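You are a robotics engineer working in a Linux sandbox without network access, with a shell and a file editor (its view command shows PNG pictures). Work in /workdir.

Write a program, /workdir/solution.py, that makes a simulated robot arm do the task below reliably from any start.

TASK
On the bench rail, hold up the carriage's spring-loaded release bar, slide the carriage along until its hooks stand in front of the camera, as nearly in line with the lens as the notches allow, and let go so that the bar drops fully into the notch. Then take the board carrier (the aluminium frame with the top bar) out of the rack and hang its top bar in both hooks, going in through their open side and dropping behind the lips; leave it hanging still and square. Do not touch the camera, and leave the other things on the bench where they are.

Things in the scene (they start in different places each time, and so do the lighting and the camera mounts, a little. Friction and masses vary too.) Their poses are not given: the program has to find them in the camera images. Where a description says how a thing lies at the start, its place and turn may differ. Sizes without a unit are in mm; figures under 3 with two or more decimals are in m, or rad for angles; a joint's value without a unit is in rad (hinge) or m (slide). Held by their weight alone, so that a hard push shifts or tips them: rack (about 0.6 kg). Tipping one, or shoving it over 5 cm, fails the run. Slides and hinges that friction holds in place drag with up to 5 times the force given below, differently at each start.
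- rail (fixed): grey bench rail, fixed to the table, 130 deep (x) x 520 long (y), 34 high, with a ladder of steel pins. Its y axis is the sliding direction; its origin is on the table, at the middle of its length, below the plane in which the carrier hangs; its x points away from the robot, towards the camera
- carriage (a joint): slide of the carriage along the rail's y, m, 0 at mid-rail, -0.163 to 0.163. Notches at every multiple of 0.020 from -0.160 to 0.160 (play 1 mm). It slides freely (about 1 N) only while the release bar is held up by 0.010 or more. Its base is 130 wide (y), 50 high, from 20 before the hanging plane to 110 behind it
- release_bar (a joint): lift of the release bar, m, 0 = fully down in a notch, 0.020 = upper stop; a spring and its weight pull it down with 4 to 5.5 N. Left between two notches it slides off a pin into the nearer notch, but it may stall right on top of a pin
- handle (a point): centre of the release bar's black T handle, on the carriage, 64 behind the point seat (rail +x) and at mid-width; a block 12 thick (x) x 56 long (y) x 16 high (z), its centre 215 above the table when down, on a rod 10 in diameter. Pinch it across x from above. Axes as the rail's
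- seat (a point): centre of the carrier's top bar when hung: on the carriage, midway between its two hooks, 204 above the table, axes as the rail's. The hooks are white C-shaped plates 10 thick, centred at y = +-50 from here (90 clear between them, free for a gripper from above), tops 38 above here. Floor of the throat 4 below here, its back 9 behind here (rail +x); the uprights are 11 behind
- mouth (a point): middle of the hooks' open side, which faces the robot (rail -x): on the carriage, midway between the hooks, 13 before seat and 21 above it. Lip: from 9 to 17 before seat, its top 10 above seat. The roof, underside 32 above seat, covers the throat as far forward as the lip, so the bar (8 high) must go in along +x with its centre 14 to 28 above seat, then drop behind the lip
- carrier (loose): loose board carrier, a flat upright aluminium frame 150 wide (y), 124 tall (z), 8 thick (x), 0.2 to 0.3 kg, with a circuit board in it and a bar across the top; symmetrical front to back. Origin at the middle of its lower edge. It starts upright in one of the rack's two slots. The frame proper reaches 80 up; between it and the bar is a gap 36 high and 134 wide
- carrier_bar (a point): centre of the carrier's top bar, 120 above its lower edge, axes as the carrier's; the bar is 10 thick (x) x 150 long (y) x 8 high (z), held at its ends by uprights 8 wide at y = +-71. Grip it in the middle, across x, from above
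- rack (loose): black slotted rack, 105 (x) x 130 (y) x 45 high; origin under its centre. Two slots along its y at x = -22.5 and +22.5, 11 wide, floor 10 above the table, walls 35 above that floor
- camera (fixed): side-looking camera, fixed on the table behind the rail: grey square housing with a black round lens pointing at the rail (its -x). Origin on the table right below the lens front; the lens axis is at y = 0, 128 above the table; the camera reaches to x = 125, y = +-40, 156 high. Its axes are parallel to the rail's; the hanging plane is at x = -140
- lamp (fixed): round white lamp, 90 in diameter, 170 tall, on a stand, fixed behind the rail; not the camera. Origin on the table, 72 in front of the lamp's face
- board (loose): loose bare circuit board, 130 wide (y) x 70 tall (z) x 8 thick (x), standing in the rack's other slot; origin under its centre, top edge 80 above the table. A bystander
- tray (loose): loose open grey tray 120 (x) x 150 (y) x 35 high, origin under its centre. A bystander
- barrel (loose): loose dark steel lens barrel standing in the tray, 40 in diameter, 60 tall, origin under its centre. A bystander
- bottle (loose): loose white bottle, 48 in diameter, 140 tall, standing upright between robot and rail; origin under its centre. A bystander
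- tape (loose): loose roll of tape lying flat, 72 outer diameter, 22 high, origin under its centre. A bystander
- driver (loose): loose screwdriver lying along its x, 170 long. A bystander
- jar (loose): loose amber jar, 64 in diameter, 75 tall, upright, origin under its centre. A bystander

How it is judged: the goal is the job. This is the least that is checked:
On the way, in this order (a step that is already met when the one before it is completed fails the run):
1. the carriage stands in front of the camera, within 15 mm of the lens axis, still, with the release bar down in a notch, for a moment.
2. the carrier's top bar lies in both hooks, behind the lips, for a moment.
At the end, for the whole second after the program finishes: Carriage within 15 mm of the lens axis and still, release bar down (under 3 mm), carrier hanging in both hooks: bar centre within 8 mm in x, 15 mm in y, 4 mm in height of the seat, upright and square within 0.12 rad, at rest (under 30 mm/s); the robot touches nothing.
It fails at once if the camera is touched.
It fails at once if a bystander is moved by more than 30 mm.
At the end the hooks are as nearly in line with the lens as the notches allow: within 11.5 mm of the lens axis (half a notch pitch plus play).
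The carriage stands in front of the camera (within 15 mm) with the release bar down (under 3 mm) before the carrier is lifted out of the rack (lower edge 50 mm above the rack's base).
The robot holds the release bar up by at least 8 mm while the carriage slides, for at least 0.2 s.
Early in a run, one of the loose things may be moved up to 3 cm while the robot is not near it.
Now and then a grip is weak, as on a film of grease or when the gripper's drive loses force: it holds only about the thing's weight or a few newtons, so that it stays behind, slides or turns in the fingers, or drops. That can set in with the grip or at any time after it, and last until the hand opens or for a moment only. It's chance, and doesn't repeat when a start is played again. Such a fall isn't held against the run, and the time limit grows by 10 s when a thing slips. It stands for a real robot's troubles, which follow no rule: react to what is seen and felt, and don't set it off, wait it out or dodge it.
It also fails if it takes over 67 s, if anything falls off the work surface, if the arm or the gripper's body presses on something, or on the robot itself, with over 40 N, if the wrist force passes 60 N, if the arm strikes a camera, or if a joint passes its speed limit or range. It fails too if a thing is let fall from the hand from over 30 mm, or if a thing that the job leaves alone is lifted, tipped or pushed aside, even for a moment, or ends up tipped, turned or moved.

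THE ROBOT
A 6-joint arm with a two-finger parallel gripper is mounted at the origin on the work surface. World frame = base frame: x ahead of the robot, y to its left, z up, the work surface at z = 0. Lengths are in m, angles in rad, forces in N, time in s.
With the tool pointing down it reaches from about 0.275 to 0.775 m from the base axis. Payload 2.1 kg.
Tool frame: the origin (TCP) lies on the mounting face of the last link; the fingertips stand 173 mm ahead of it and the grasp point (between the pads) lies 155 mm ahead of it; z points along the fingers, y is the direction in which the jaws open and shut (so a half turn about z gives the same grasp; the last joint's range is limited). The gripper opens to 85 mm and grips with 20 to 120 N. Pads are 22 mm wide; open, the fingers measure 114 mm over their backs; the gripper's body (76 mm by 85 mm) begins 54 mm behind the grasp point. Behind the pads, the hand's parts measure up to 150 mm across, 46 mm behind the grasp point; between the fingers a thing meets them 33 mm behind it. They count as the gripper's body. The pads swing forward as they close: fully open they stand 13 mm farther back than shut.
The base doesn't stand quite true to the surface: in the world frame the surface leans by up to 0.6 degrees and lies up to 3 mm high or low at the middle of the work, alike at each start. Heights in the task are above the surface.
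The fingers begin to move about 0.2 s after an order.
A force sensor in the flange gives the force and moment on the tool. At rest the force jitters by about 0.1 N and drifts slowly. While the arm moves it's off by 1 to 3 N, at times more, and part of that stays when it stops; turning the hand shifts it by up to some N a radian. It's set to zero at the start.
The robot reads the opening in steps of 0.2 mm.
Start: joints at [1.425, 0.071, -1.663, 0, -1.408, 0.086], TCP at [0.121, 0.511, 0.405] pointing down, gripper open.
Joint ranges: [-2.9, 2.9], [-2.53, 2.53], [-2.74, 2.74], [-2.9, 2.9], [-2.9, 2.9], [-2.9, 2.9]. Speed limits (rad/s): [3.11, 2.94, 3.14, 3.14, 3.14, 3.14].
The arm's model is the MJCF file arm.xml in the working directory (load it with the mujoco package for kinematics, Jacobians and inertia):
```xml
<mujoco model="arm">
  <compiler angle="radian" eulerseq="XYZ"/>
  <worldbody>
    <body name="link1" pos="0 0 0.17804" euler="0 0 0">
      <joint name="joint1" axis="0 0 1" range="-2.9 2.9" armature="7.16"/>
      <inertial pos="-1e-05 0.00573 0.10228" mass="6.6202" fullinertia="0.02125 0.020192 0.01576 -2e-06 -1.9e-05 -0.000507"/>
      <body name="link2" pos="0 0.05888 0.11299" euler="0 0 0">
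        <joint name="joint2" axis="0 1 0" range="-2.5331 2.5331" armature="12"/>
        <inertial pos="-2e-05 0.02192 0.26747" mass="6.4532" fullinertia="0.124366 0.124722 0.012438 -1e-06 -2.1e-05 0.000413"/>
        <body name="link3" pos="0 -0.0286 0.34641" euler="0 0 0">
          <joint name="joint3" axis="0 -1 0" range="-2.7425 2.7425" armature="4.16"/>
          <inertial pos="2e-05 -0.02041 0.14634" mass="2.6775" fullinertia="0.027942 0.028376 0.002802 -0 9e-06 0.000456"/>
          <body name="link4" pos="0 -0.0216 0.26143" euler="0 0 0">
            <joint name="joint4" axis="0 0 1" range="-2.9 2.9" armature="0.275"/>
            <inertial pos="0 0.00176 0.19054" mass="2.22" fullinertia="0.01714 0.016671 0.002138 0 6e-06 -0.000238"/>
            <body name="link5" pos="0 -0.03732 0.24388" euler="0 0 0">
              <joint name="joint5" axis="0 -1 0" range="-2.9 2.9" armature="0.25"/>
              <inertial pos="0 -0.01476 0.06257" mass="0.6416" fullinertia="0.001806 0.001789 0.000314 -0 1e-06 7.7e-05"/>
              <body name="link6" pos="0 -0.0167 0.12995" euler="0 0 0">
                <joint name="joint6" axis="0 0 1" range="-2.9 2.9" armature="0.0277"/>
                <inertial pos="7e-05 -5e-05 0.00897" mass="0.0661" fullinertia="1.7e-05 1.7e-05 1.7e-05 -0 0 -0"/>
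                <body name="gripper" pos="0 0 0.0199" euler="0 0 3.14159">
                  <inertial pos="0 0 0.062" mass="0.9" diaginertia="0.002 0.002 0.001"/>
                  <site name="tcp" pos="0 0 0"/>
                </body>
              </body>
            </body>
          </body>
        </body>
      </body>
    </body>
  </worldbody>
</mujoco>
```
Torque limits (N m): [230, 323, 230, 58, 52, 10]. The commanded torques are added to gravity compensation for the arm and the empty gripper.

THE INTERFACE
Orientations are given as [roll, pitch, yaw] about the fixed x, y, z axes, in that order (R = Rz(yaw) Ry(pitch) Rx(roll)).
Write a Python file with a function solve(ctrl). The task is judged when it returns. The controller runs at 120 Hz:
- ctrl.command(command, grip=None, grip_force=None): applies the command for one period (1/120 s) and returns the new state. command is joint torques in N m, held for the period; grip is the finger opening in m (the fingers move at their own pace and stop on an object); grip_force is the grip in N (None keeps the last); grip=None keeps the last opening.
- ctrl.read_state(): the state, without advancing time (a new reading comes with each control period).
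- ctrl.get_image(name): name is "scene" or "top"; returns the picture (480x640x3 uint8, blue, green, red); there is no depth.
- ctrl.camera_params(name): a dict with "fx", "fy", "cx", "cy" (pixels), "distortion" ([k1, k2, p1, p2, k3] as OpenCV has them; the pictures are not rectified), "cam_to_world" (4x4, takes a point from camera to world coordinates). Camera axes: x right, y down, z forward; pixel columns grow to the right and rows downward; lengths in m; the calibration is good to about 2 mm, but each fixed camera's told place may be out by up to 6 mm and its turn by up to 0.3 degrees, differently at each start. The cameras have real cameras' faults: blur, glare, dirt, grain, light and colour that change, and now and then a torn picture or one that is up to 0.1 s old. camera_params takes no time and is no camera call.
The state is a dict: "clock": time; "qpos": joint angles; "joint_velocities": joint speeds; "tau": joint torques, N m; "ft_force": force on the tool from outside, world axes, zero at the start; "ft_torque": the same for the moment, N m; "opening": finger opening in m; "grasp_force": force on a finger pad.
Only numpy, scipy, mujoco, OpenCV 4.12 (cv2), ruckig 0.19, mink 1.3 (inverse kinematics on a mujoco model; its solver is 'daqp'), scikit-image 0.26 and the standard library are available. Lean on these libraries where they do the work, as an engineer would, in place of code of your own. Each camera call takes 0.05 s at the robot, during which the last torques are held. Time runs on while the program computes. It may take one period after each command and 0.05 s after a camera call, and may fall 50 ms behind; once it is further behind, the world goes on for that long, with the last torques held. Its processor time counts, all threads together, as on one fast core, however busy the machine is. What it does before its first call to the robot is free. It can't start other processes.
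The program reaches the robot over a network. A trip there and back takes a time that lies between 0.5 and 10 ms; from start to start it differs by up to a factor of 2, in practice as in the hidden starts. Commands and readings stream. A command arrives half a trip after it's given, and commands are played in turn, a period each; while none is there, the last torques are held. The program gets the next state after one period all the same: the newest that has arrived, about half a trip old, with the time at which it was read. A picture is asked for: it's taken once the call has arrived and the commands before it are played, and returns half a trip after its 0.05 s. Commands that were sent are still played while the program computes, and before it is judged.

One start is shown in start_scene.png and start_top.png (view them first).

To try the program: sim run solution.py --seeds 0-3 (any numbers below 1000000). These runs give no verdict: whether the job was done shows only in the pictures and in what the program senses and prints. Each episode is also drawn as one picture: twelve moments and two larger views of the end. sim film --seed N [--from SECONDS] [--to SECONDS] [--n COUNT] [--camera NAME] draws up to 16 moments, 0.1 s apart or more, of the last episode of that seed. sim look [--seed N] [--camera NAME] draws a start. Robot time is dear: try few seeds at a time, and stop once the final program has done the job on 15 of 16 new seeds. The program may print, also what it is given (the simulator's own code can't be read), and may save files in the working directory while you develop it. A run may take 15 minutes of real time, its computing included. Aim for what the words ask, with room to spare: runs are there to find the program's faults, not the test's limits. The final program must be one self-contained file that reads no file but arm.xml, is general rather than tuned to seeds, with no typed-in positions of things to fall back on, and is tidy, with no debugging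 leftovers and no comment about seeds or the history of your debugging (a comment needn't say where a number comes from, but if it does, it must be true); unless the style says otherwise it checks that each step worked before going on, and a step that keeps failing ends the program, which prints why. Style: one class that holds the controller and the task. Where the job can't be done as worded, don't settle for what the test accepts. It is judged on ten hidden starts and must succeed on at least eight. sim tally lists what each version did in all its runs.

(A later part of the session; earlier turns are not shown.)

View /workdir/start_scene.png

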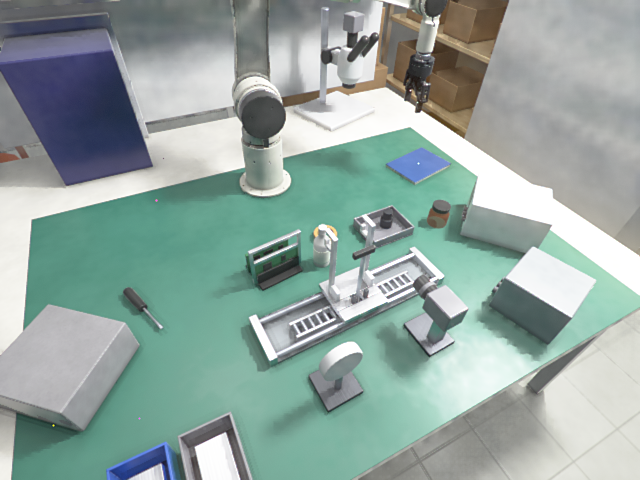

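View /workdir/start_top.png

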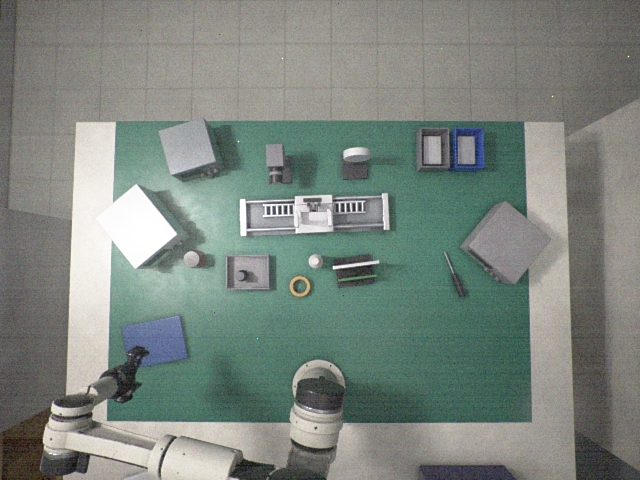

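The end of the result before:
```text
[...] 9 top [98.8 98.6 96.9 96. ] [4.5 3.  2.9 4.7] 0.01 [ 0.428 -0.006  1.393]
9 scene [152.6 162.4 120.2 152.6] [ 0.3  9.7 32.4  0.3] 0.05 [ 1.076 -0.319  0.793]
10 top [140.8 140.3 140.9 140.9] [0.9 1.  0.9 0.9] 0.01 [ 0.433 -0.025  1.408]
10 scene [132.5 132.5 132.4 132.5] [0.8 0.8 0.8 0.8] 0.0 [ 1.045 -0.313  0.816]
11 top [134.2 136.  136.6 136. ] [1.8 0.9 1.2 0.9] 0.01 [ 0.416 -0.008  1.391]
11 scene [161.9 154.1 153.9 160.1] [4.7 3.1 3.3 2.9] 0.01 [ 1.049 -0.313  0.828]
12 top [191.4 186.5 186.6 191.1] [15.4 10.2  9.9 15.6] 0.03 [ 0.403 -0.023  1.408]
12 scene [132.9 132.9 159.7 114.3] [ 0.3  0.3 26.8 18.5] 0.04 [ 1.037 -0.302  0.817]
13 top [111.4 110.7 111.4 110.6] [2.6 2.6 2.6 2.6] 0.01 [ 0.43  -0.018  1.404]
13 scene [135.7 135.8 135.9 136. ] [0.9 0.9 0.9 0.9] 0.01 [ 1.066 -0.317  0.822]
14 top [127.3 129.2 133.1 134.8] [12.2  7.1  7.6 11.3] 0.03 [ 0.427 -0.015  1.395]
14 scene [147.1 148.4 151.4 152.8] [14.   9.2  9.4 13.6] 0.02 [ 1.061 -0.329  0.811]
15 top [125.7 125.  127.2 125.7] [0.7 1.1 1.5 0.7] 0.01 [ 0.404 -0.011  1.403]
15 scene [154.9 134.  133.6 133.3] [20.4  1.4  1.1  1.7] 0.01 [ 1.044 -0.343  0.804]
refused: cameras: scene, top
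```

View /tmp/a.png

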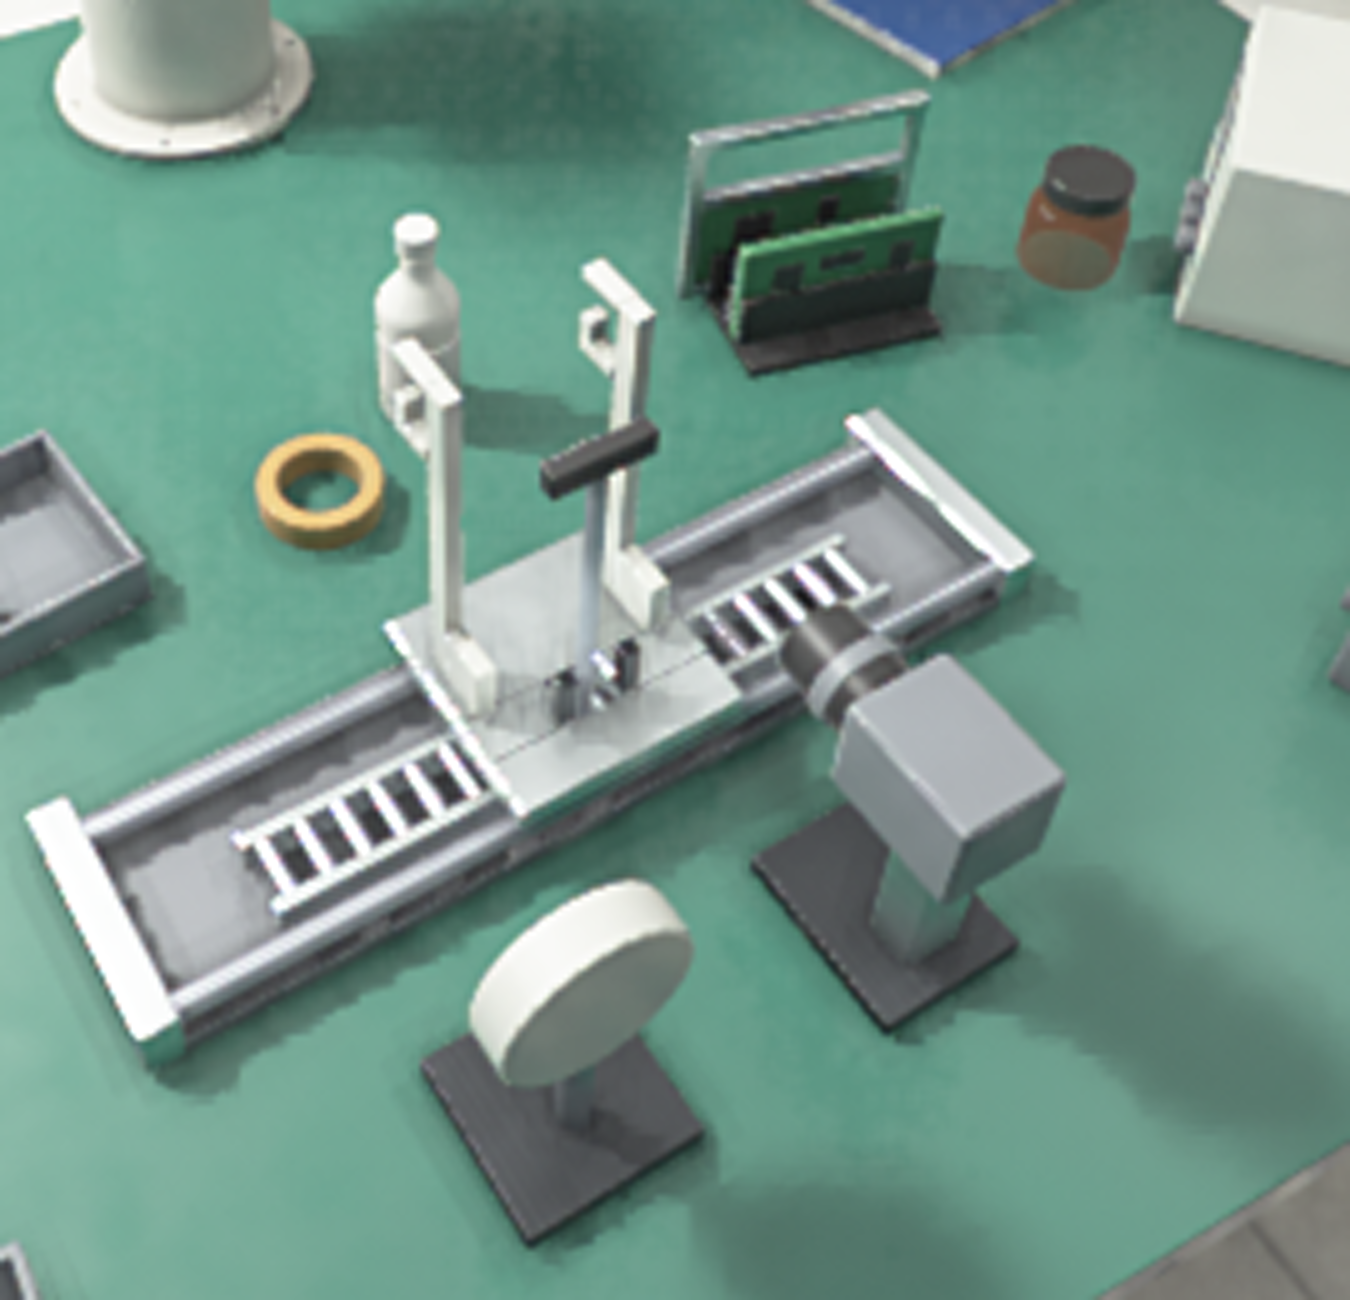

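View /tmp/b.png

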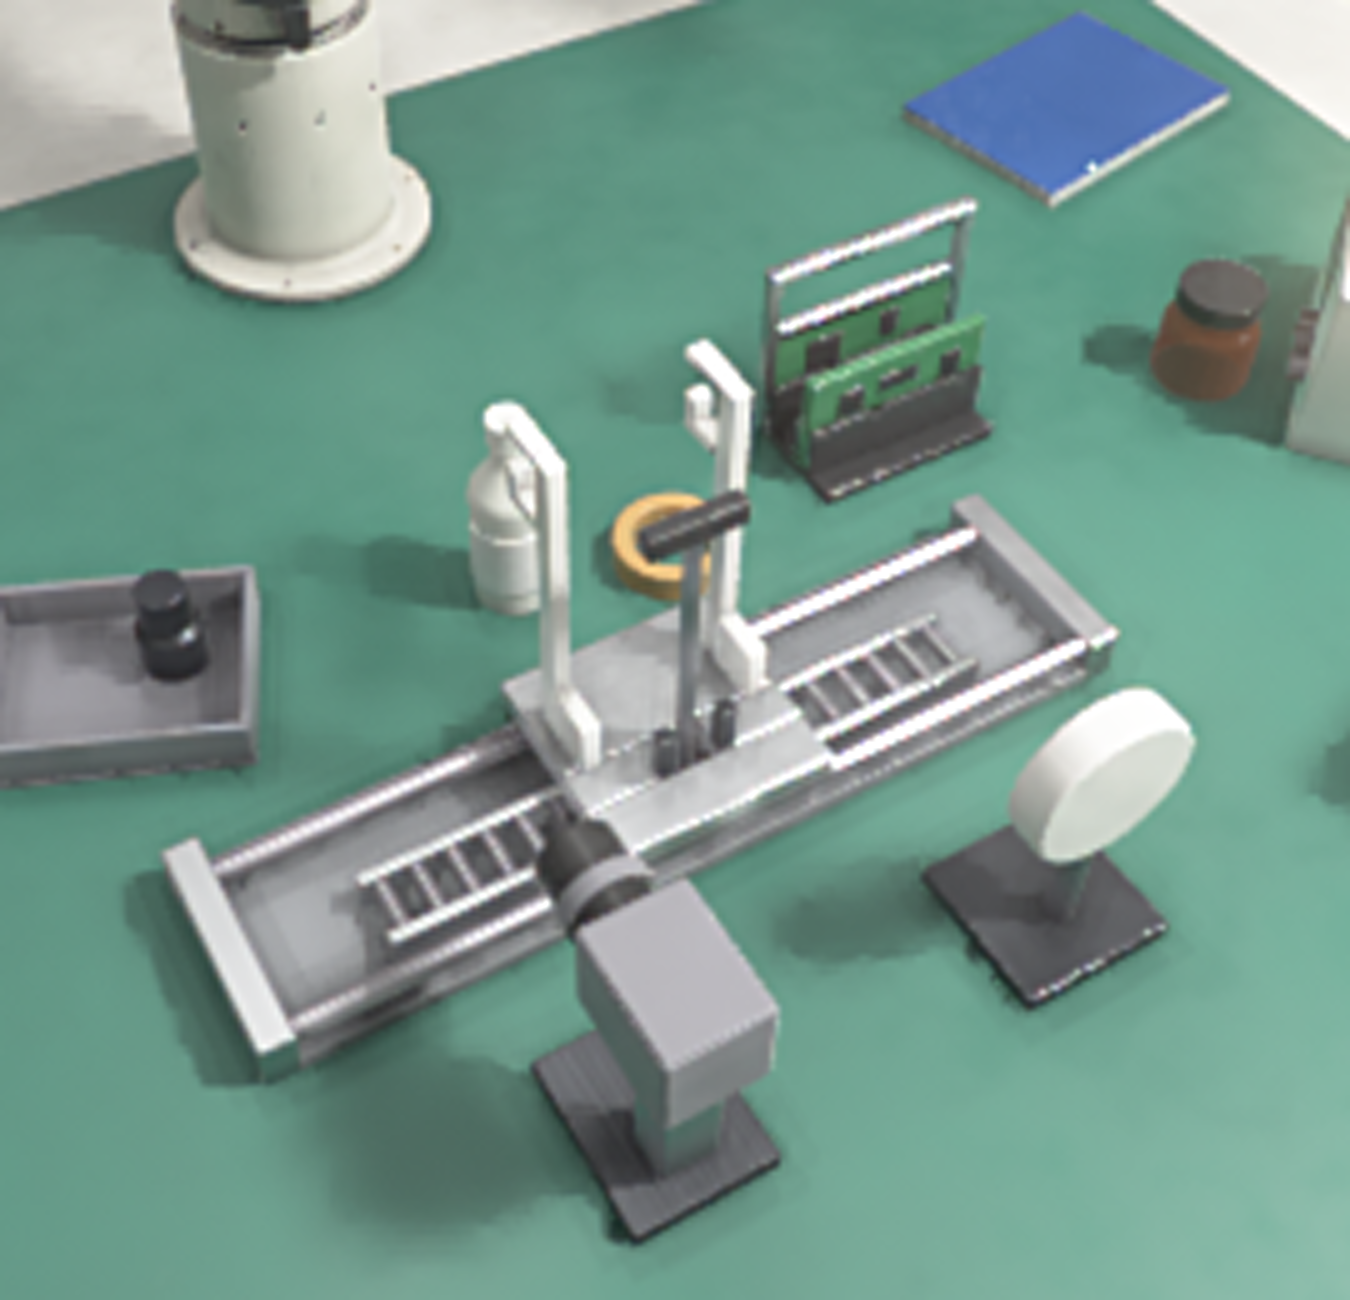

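```bash
cd /workdir; mkdir -p dev; cat > dev/v0.py <<'E'
import pickle,glob,cv2,numpy as np
D=[pickle.load(open(f,'rb')) for f in sorted(glob.glob('/workdir/data/*.pkl'))]
def proj(p,X):
    T=p['cam_to_world'];c=(X-T[:3,3])@T[:3,:3]
    x=c[...,0]/c[...,2];y=c[...,1]/c[...,2];k1,k2,p1,p2,k3=p['distortion'];r=x*x+y*y
    f=1+r*(k1+r*(k2+r*k3))
    return np.stack([p['fx']*(x*f+2*p1*x*y+p2*(r+2*x*x))+p['cx'],p['fy']*(y*f+p1*(r+2*y*y)+2*p2*x*y)+p['cy']],-1)
def ortho(p,im,z,xs,ys,o=(0,0),a=0):
    X,Y=np.meshgrid(xs,ys,indexing='ij');c,s=np.cos(a),np.sin(a)
    uv=proj(p,np.stack([o[0]+c*X-s*Y,o[1]+s*X+c*Y,X*0+z],-1)).astype('f4')
    return cv2.remap(im,uv[...,0],uv[...,1],cv2.INTER_CUBIC)
if __name__=='__main__':
  acc={z:[] for z in (.034,.156,.008)}
  for d in D:
    im=np.mean(d['im']['top'],0).astype('f4');p=d['p']['top']
    g=(im[...,1]-im[...,2])/(im[...,1]+im[...,2]+20)
    r=.003;xs=np.arange(.2,.85,r);ys=np.arange(-.55,.55,r)
    t=np.ones((55,187),'f4');t[6:-6,7:-7]=0
    best=(-1,)
    for a in np.arange(-.2,.2,.01):
        m=cv2.matchTemplate(ortho(p,g,.03,xs,ys,a=a),t,cv2.TM_CCOEFF_NORMED);_,v,_,l=cv2.minMaxLoc(m)
        x,y=xs[l[1]+27],ys[l[0]+93]
        if v>best[0]:best=(v,a,np.cos(a)*x-np.sin(a)*y,np.sin(a)*x+np.cos(a)*y)
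    print(np.round(best,3))
    acc[.034].append(ortho(p,im,.034,np.arange(.25,-.1,-.0005),np.arange(.3,-.3,-.0005),best[2:],best[1]))
  m=np.mean(acc[.034],0)
  for i in range(0,700,100):cv2.line(m,(0,i),(20,i),(0,0,255))
  cv2.imwrite('/tmp/a.png',m)
E
python dev/v0.py
```

View /tmp/a.png

```text
[ 0.882 -0.12   0.565  0.058]
[0.942 0.11  0.579 0.078]
[ 0.938 -0.1    0.54  -0.073]
[ 0.92  -0.11   0.572 -0.034]
[ 0.939  0.02   0.555 -0.02 ]
[ 0.933 -0.05   0.602  0.104]
[ 0.932 -0.03   0.599 -0.013]
[ 0.924 -0.06   0.597 -0.055]
[0.933 0.06  0.568 0.033]
[ 0.934  0.06   0.605 -0.028]
[ 0.94  -0.08   0.578  0.049]
[ 0.936 -0.08   0.593  0.018]
[ 0.887 -0.11   0.577  0.095]
[ 0.916 -0.06   0.624 -0.008]
[0.935 0.09  0.573 0.045]
[ 0.906 -0.11   0.62   0.045]
[ WARN:0@7.068] global loadsave.cpp:1063 imwrite_ Unsupported depth image for selected encoder is fallbacked to CV_8U.
```

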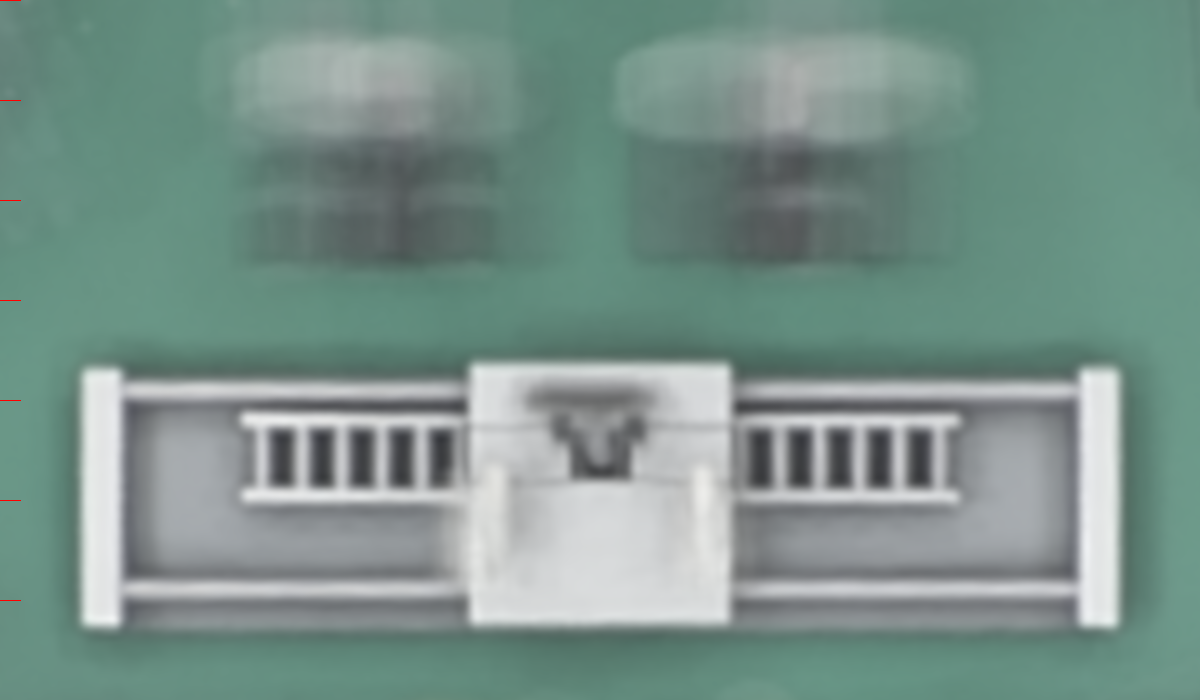

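```bash
cd /workdir; cat > dev/vis.py <<'E'
import cv2
import numpy as np
from scipy.spatial.transform import Rotation

CAMERAS = ("top", "scene")


def boxes(*rows, mirrored=()):
    """Boxes (x0, x1, y0, y1, z0, z1 in mm) as an array [box, axis, side] in m."""
    rows = list(rows)
    for x0, x1, y0, y1, z0, z1 in mirrored:
        rows += [(x0, x1, y0, y1, z0, z1), (x0, x1, -y1, -y0, z0, z1)]
    return np.array(rows, float).reshape(-1, 3, 2) / 1000


SHAPES = {
    "rail": boxes((-20, 110, -240, 240, 0, 8), (42, 48, -180, 180, 8, 30), (80, 86, -180, 180, 8, 30),
                  mirrored=[(-20, 110, 240, 260, 0, 34)]),
    "carriage": boxes((-20, 110, -65, 65, 36, 50), (58, 70, -28, 28, 207, 223),
                      mirrored=[(11, 23, 45, 55, 50, 236), (-17, 23, 45, 55, 236, 242)]),
    "camera": boxes((50, 120, -28, 28, 100, 156), (25, 125, -40, 40, 0, 8)),
    "rack": boxes((-52.5, 52.5, -65, 65, 0, 10), (-34, -28, -65, 65, 10, 45), (-17, -11, -65, 65, 10, 45),
                  (11, 17, -65, 65, 10, 45), (28, 34, -65, 65, 10, 45)),
    "board": boxes((-4, 4, -65, 65, 10, 80)),
    "carrier": boxes((-5, 5, -75, 75, -4, 4), (-4, 4, -67, 67, -48, -40), mirrored=[(-4, 4, 67, 75, -120, -4)]),
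}
SCREENS = {
    "rail": boxes((-6, 6, -240, 240, 18, 30), (92, 104, -240, 240, 18, 30)),
    "carriage": boxes((59, 69, -5, 5, 50, 207), mirrored=[(23, 50, 45, 55, 50, 80), (-17, 11, 45, 55, 192, 214)]),
    "camera": boxes((0, 50, -22, 22, 106, 150), (70, 100, -15, 15, 8, 100)),
    "rack": boxes(),
    "board": boxes(),
    "carrier": boxes((-3, 3, -67, 67, -120, -48)),
}

# Layout of the estimated vector.
TOP, SCENE, SURFACE, RAIL = slice(0, 6), slice(6, 12), slice(12, 15), slice(15, 18)
SLIDE, LENS, RACK, BOARD, CARRIER = 18, 19, slice(20, 23), slice(23, 25), slice(25, 31)
MOUNT = {"top": TOP, "scene": SCENE}
N = 31
SPREAD = np.array(([0.004] * 3 + [0.003] * 3) * 2 + [0.006, 0.006, 0.002] + [0.05] * 3 + [0.05, 0.05]
                  + [0.05, 0.05, 0.3] + [0.001, 0.01] + [0.001, 0.01, 0.0005, 0.005, 0.02, 0.01])


def frame(position=(0, 0, 0), turn=(0, 0, 0)):
    T = np.eye(4)
    T[:3, :3] = cv2.Rodrigues(np.array(turn, float))[0]
    T[:3, 3] = position
    return T


def apply(T, points):
    return points @ T[:3, :3].T + T[:3, 3]


def body_frames(x):
    a, b, h = x[SURFACE]
    table = frame((0.5, 0, h), (a, b, 0)) @ frame((-0.5, 0, 0))
    rail = table @ frame((*x[RAIL][:2], 0), (0, 0, x[RAIL][2]))
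    rack = table @ frame((*x[RACK][:2], 0), (0, 0, x[RACK][2]))
    c = x[CARRIER]
    return {"table": table, "rail": rail, "carriage": rail @ frame((0, x[SLIDE], 0)),
            "camera": rail @ frame((0.14, x[LENS], 0)), "rack": rack,
            "board": rack @ frame((x[BOARD][0] - 0.0225, x[BOARD][1], 0)),
            "carrier": rack @ frame((c[0] + 0.0225, c[1], c[2] + 0.01), c[3:]) @ frame((0, 0, 0.12))}


def camera_frame(view, x):
    T = view["cam_to_world"].copy()
    d = x[MOUNT[view["name"]]]
    T[:3, :3] = frame(turn=d[3:])[:3, :3] @ T[:3, :3]
    T[:3, 3] += d[:3]
    return T


def project(view, x, points):
    T = camera_frame(view, x)
    c = (points - T[:3, 3]) @ T[:3, :3]
    u, v = c[..., 0] / c[..., 2], c[..., 1] / c[..., 2]
    k1, k2, p1, p2, k3 = view["distortion"]
    r = u * u + v * v
    f = 1 + r * (k1 + r * (k2 + r * k3))
    return np.stack([view["fx"] * (u * f + 2 * p1 * u * v + p2 * (r + 2 * u * u)) + view["cx"],
                     view["fy"] * (v * f + p1 * (r + 2 * v * v) + 2 * p2 * u * v) + view["cy"]], -1)


def sample(image, uv):
    flat = uv.reshape(len(uv), -1, 2).astype(np.float32)
    out = cv2.remap(image, flat, None, cv2.INTER_CUBIC, borderMode=cv2.BORDER_REPLICATE)
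    return out.reshape(uv.shape[:-1] + image.shape[2:])


def edge_pieces(shape):
    """Cut the edges of boxes into pieces: end points and the outward signs of the two faces at each."""
    ends, faces, ids = [], [], []
    for k, box in enumerate(shape):
        for axis in range(3):
            i, j = (axis + 1) % 3, (axis + 2) % 3
            length = box[axis, 1] - box[axis, 0]
            if length < 0.015:
                continue
            cuts = np.linspace(box[axis, 0] + 0.003, box[axis, 1] - 0.003, int(np.ceil(length / 0.022)) + 1)
            for si in (0, 1):
                for sj in (0, 1):
                    for span in zip(cuts[:-1], cuts[1:]):
                        piece, face = np.zeros((2, 3)), np.zeros(3)
                        piece[:, axis], piece[:, i], piece[:, j] = span, box[i, si], box[j, sj]
                        face[i], face[j] = 2 * si - 1, 2 * sj - 1
                        ends.append(piece)
                        faces.append(face)
                        ids.append(k)
    return np.array(ends), np.array(faces), np.array(ids)


PIECES = {name: edge_pieces(shape) for name, shape in SHAPES.items()}


def visible_pieces(view, x, names, others=()):
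    """For each named body, the edge pieces that no box of these or the other bodies hides."""
    frames = body_frames(x)
    eye = camera_frame(view, x)[:3, 3]
    found = {}
    for name in names:
        ends, faces, _ = PIECES[name]
        facing = (apply(np.linalg.inv(frames[name]), eye) - ends[:, 0]) * faces
        keep = np.flatnonzero(facing.max(1) > 0)
        points = apply(frames[name], ends[keep] + 0.0004 * faces[keep, None] + [0, 0, 0.0002]).reshape(-1, 3)
        hidden = np.zeros(len(points), bool)
        for other in {*names, *others}:
            back = np.linalg.inv(frames[other])
            start = apply(back, points)
            ray = apply(back, eye) - start + 1e-9
            solid = np.concatenate([SHAPES[other], SCREENS[other]])
            t0, t1 = ((solid[:, None, :, s] - start) / ray for s in (0, 1))
            near, far = np.minimum(t0, t1).max(2), np.maximum(t0, t1).min(2)
            hidden |= ((near < far) & (far > 0)).any(0)
        found[name] = keep[~hidden.reshape(-1, 2).any(1)]
    return found


def piece_pixels(view, x, pieces):
    frames = body_frames(x)
    return project(view, x, np.concatenate([apply(frames[n], PIECES[n][0][k]) for n, k in pieces.items()]))


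def edge_profiles(view, uv, offsets):
    """Contrast across each piece at the given offsets along its normal; also the normals and lengths."""
    along = uv[:, 1] - uv[:, 0]
    length = np.linalg.norm(along, axis=1) + 1e-9
    normal = along[:, ::-1] * [1, -1] / length[:, None]
    line = uv[:, :1] + np.linspace(0.1, 0.9, 5)[:, None] * along[:, None]
    grid = line[:, None] + (offsets[:, None] * normal[:, None])[:, :, None]
    slope = sample(view["gx"], grid).mean(2) * normal[:, None, :1] + sample(view["gy"], grid).mean(2) * normal[:, None, 1:]
    return np.linalg.norm(slope, axis=2), normal, length


def edge_score(view, uv):
    """Between 0 and 1: how much of the outline lies on edges in the picture."""
    contrast, _, length = edge_profiles(view, uv, np.zeros(1))
    return np.average(contrast[:, 0] / (contrast[:, 0] + 20), weights=np.minimum(length, 6))


def make_view(name, params, frames):
    stack = np.array(frames, np.float32)
    level = stack[:, ::8, ::8].mean((1, 2), keepdims=True)
    stack *= level.mean(0) / level
    image = (stack.sum(0) - stack.max(0) - stack.min(0)) / (len(stack) - 2)
    return dict(params, name=name, image=image, gx=cv2.Scharr(image, -1, 1, 0, scale=1 / 32),
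                gy=cv2.Scharr(image, -1, 0, 1, scale=1 / 32))


def match_edges(view, x, pieces, reach):
    uv = piece_pixels(view, x, pieces)
    offsets = np.arange(-12, 13) * 0.25
    contrast, normal, length = edge_profiles(view, uv, offsets)
    mid = contrast[:, 1:-1]
    peak = (mid >= contrast[:, :-2]) & (mid > contrast[:, 2:])
    merit = peak * mid * np.exp(-0.5 * (offsets[1:-1] / reach) ** 2)
    k, rows = merit.argmax(1) + 1, np.arange(len(uv))
    a, b, c = contrast[rows, k - 1], contrast[rows, k], contrast[rows, k + 1]
    shift = offsets[k] + 0.125 * (a - c) / np.minimum(a - 2 * b + c, -1e-6)
    weight = peak.any(1) * (b * b / (b * b + 100)) * np.clip((length - 1.5) / 4, 0, 1)
    return normal, np.where(peak.any(1), shift, 0), weight


def fit(views, x, names, free, prior, info, others=(), reaches=(1.5, 1.2, 1.0, 0.8, 0.7, 0.7), log=None):
    x = x.copy()
    free = np.r_[tuple(free)]
    pieces = [visible_pieces(v, x, names, others) for v in views]
    for reach in reaches:
        H, g = info[np.ix_(free, free)].copy(), (info @ (prior - x))[free]
        if log is not None: log.clear()
        for view, seen in zip(views, pieces):
            normal, shift, weight = match_edges(view, x, seen, reach)
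            centre = piece_pixels(view, x, seen).mean(1)
            J = np.stack([((piece_pixels(view, x + 1e-5 * np.eye(N)[k], seen).mean(1) - centre) * normal).sum(1)
                          for k in free], 1) / 1e-5
            weight = weight / (1 + (shift / (0.6 * reach)) ** 2) / 0.6 ** 2
            H += J.T @ (weight[:, None] * J)
            g += J.T @ (weight * shift)
            if log is not None: log.append((view, seen, normal, shift, weight, J))
        x[free] += np.linalg.solve(H, g)
    return x, H


def overhead(view, x, image, height, yaw, centre, half, step):
    """The picture resampled on a level, turned grid; also the grid's points."""
    gx, gy = np.meshgrid(*(np.arange(-h, h, step) for h in half), indexing="ij")
    grid = apply(frame((*centre, height), (0, 0, yaw)), np.stack([gx, gy, 0 * gx], -1))
    return sample(image, project(view, x, grid)), grid


def template_peaks(view, x, image, template, height, yaws, centre, half, step, count):
    peaks = []
    for yaw in yaws:
        flat, grid = overhead(view, x, image, height, yaw, centre, half, step)
        match = cv2.matchTemplate(flat, template, cv2.TM_CCOEFF_NORMED)
        for _ in range(count):
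            _, value, _, (j, i) = cv2.minMaxLoc(match)
            peaks.append((value, *grid[i + template.shape[0] // 2, j + template.shape[1] // 2, :2], yaw))
            cv2.circle(match, (j, i), int(0.05 / step), -1, -1)
    return sorted(peaks, reverse=True)


def varied(x, index, value):
    x = x.copy()
    x[index] = value
    return x


def best_of(views, candidates, names, others=()):
    scores = [np.mean([edge_score(v, piece_pixels(v, c, visible_pieces(v, c, names, others))) for v in views])
              for c in candidates]
    return candidates[int(np.argmax(scores))], max(scores)


def scan(views, candidates, names):
    pieces = [visible_pieces(v, candidates[len(candidates) // 2], names) for v in views]
    scores = [np.mean([edge_score(v, piece_pixels(v, c, p)) for v, p in zip(views, pieces)]) for c in candidates]
    return candidates[int(np.argmax(scores))]


def find_bench(views, log=None):
    top, scene = views
    x = np.zeros(N)
    image = top["image"]
    green = (image[..., 1] - image[..., 2]) / (image[..., 1] + image[..., 2] + 20)
    template = np.ones((41, 141), np.float32)
    template[4:-4, 5:-5] = 0
    _, *centre, yaw = template_peaks(top, x, green, template, 0.03, np.arange(-0.5, 0.51, 0.025),
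                                     (0.55, 0), (0.3, 0.55), 0.004, 1)[0]
    x[RAIL] = *(centre - 0.045 * np.array([np.cos(yaw), np.sin(yaw)])), yaw
    info = np.diag(SPREAD ** -2.0)
    x, _ = fit([top], x, ["rail"], [RAIL], x, info, ["carriage"], (2, 1.5, 1, 1))
    x = scan([top], [varied(x, SLIDE, s) for s in np.arange(-8, 9) * 0.02], ["carriage"])
    prior = x.copy()
    R = scene["cam_to_world"][:3, :3]
    steps = np.arange(-6, 7) / scene["fx"]
    x = scan([scene], [varied(x, slice(9, 12), R @ [a, b, 0]) for a in steps for b in steps], ["rail", "carriage"])
    x, _ = fit(views, x, ["rail", "carriage"], [slice(0, 19)], prior, info, reaches=(1.5, 1.2, 1))
    x = scan(views, [varied(x, LENS, s) for s in np.arange(-0.2, 0.2, 0.002)], ["camera"])
    prior[LENS] = x[LENS]
    return fit(views, x, ["rail", "carriage", "camera"], [slice(0, 20)], prior, info, log=log)


def find_carrier(views, x):
    top = views[0]
    info = np.diag(SPREAD ** -2.0)
    grey = np.log(top["image"][..., 1] + 10)
    template = np.ones((35, 41), np.float32)
    template[4:-4, 4:-4] = 0
    template[[11, 12, 22, 23], 4:-4] = 0.5
    peaks = template_peaks(top, x, grey, template, 0.02, np.arange(-1.55, 1.6, 0.1), (0.4, 0), (0.62, 0.62), 0.004, 3)
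    return peaks


def draw(view, x, names, box, scale=5):
    u0, v0, u1, v1 = box
    im = cv2.resize(np.clip(view["image"][v0:v1, u0:u1],0,255).astype("uint8"), None, fx=scale, fy=scale, interpolation=cv2.INTER_CUBIC)
    for a, b in ((piece_pixels(view, x, visible_pieces(view, x, names)) - [u0, v0] + 0.5) * scale - 0.5) * 16:
        cv2.line(im, tuple(a.astype(int)), tuple(b.astype(int)), (0, 0, 255), 1, cv2.LINE_AA, 4)
    return im
E
cat > dev/t1.py <<'E'
from vis import *
import pickle,glob,time
np.set_printoptions(precision=1,suppress=True,linewidth=200)
D=[pickle.load(open(f,'rb')) for f in sorted(glob.glob('/workdir/data/*.pkl'))]
for k,d in enumerate(D):
    t=time.process_time()
    V=[make_view(n,d['p'][n],d['im'][n]) for n in CAMERAS]
    x,H=find_bench(V)
    print(k,x[:20]*1000,round(time.process_time()-t,2))
    if k==9:
        cv2.imwrite('/tmp/a.png',draw(V[1],x,['rail','carriage','camera'],(230,170,500,430)))
        cv2.imwrite('/tmp/b.png',draw(V[0],x,['rail','carriage','camera'],(230,130,420,280),7))
E
cd dev; OMP_NUM_THREADS=1 python t1.py
```

View /tmp/a.png

View /tmp/b.png

```text
0 [  -1.8   -1.4    2.5    0.4    1.4   -0.4    1.8    1.4   -4.2   -1.4   -2.8   -0.4   -0.5    1.9    0.4  518.3   63.5 -119.9   -1.   109.7] 0.84
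1 [   1.3   -1.9    3.6   -3.    -1.2   -0.4   -1.3    1.9    1.8    2.1    1.    -0.     2.4    0.6   -1.4  540.6   68.1  110.9    0.6 -106.6] 0.97
2 [ -2.4   0.8   0.4   0.9   3.1   0.9   2.4  -0.8   3.6  -1.   -1.4  -1.    3.8   0.3  -1.  492.6 -66.8 -98.6  -0.3 -77.1] 0.89
3 [   0.2    0.9    5.1   -0.1   -0.2    3.1   -0.2   -0.9   -1.5   -0.5   -1.    -2.7    2.5    1.4   -0.9  531.   -27.6 -102.     0.8  138.4] 0.9
4 [  -0.     1.6    1.6    1.5    1.3    1.2    0.    -1.6    3.8    0.6   -0.8   -0.6   -3.4    2.6   -1.3  509.   -16.9   21.    -0.1 -105.8] 0.89
5 [   0.8   -0.2    4.7   -0.5    0.6    2.    -0.8    0.2    0.3    0.2   -1.3   -1.9    1.1    0.8   -1.2  559.9  104.4  -54.3    0.  -109.9] 0.92
6 [  0.6   1.7   1.4   0.5  -0.3   0.7  -0.6  -1.7   1.1   0.3   0.8  -0.1  -0.2  -1.3  -0.6 555.9  -9.1 -24.    1.4 -86.8] 0.72
7 [ -0.1   1.4   3.3   0.6   2.   -1.6   0.2  -1.5   1.9  -0.2  -2.2   2.1   2.1   2.4  -1.3 553.4 -49.2 -66.1   0.2 133.7] 0.88
8 [ -3.1  -0.3   3.4   0.7   2.1   0.4   3.1   0.3  -1.2  -1.2  -0.4  -1.    1.1  -5.   -0.6 521.2  31.1  63.9  -0.7  63.5] 0.88
9 [  0.9   2.8   0.4  -1.4  -0.5   1.2  -0.9  -2.8   4.2   2.3   0.9  -0.    2.9   2.7  -1.1 563.  -31.3  67.    0.7  70.9] 0.82
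10 [  0.6   2.    3.    0.6  -0.7   1.2  -0.6  -2.    0.3  -0.3   0.3  -0.4   1.7   1.   -0.8 535.7  55.4 -84.5  -0.2  98.8] 0.91
11 [ -0.    0.1   3.   -1.1   1.4  -0.    0.   -0.1   6.2   1.6   0.8   0.1   2.5  -1.6  -2.3 549.6  19.6 -79.9   1.  142.5] 0.87
12 [   0.7   -0.7    2.    -0.4   -0.2    0.7   -0.6    0.7    2.5    0.3   -0.6   -0.9    1.6    4.9   -1.1  532.6   96.7 -111.3    1.2  146.4] 0.83
13 [ -2.   -0.3   0.8  -0.5   2.9   0.1   2.    0.3   2.7   0.6  -1.   -0.5   1.2  -1.7  -0.9 577.3  -8.4 -60.3   1.1 -53.4] 0.52
14 [  0.7  -0.6   1.7  -0.4   1.5  -0.7  -0.7   0.6   2.3  -0.4  -1.8   0.6   4.3   3.1  -1.  530.2  39.2  89.4   0.6 -93.8] 0.52
15 [  -0.1   -0.1    3.1   -0.8    1.2   -0.8    0.1    0.1    2.9    0.8   -0.3    0.7    2.    -0.5   -1.5  577.2   48.4 -111.3    0.6   99.9] 0.54
```

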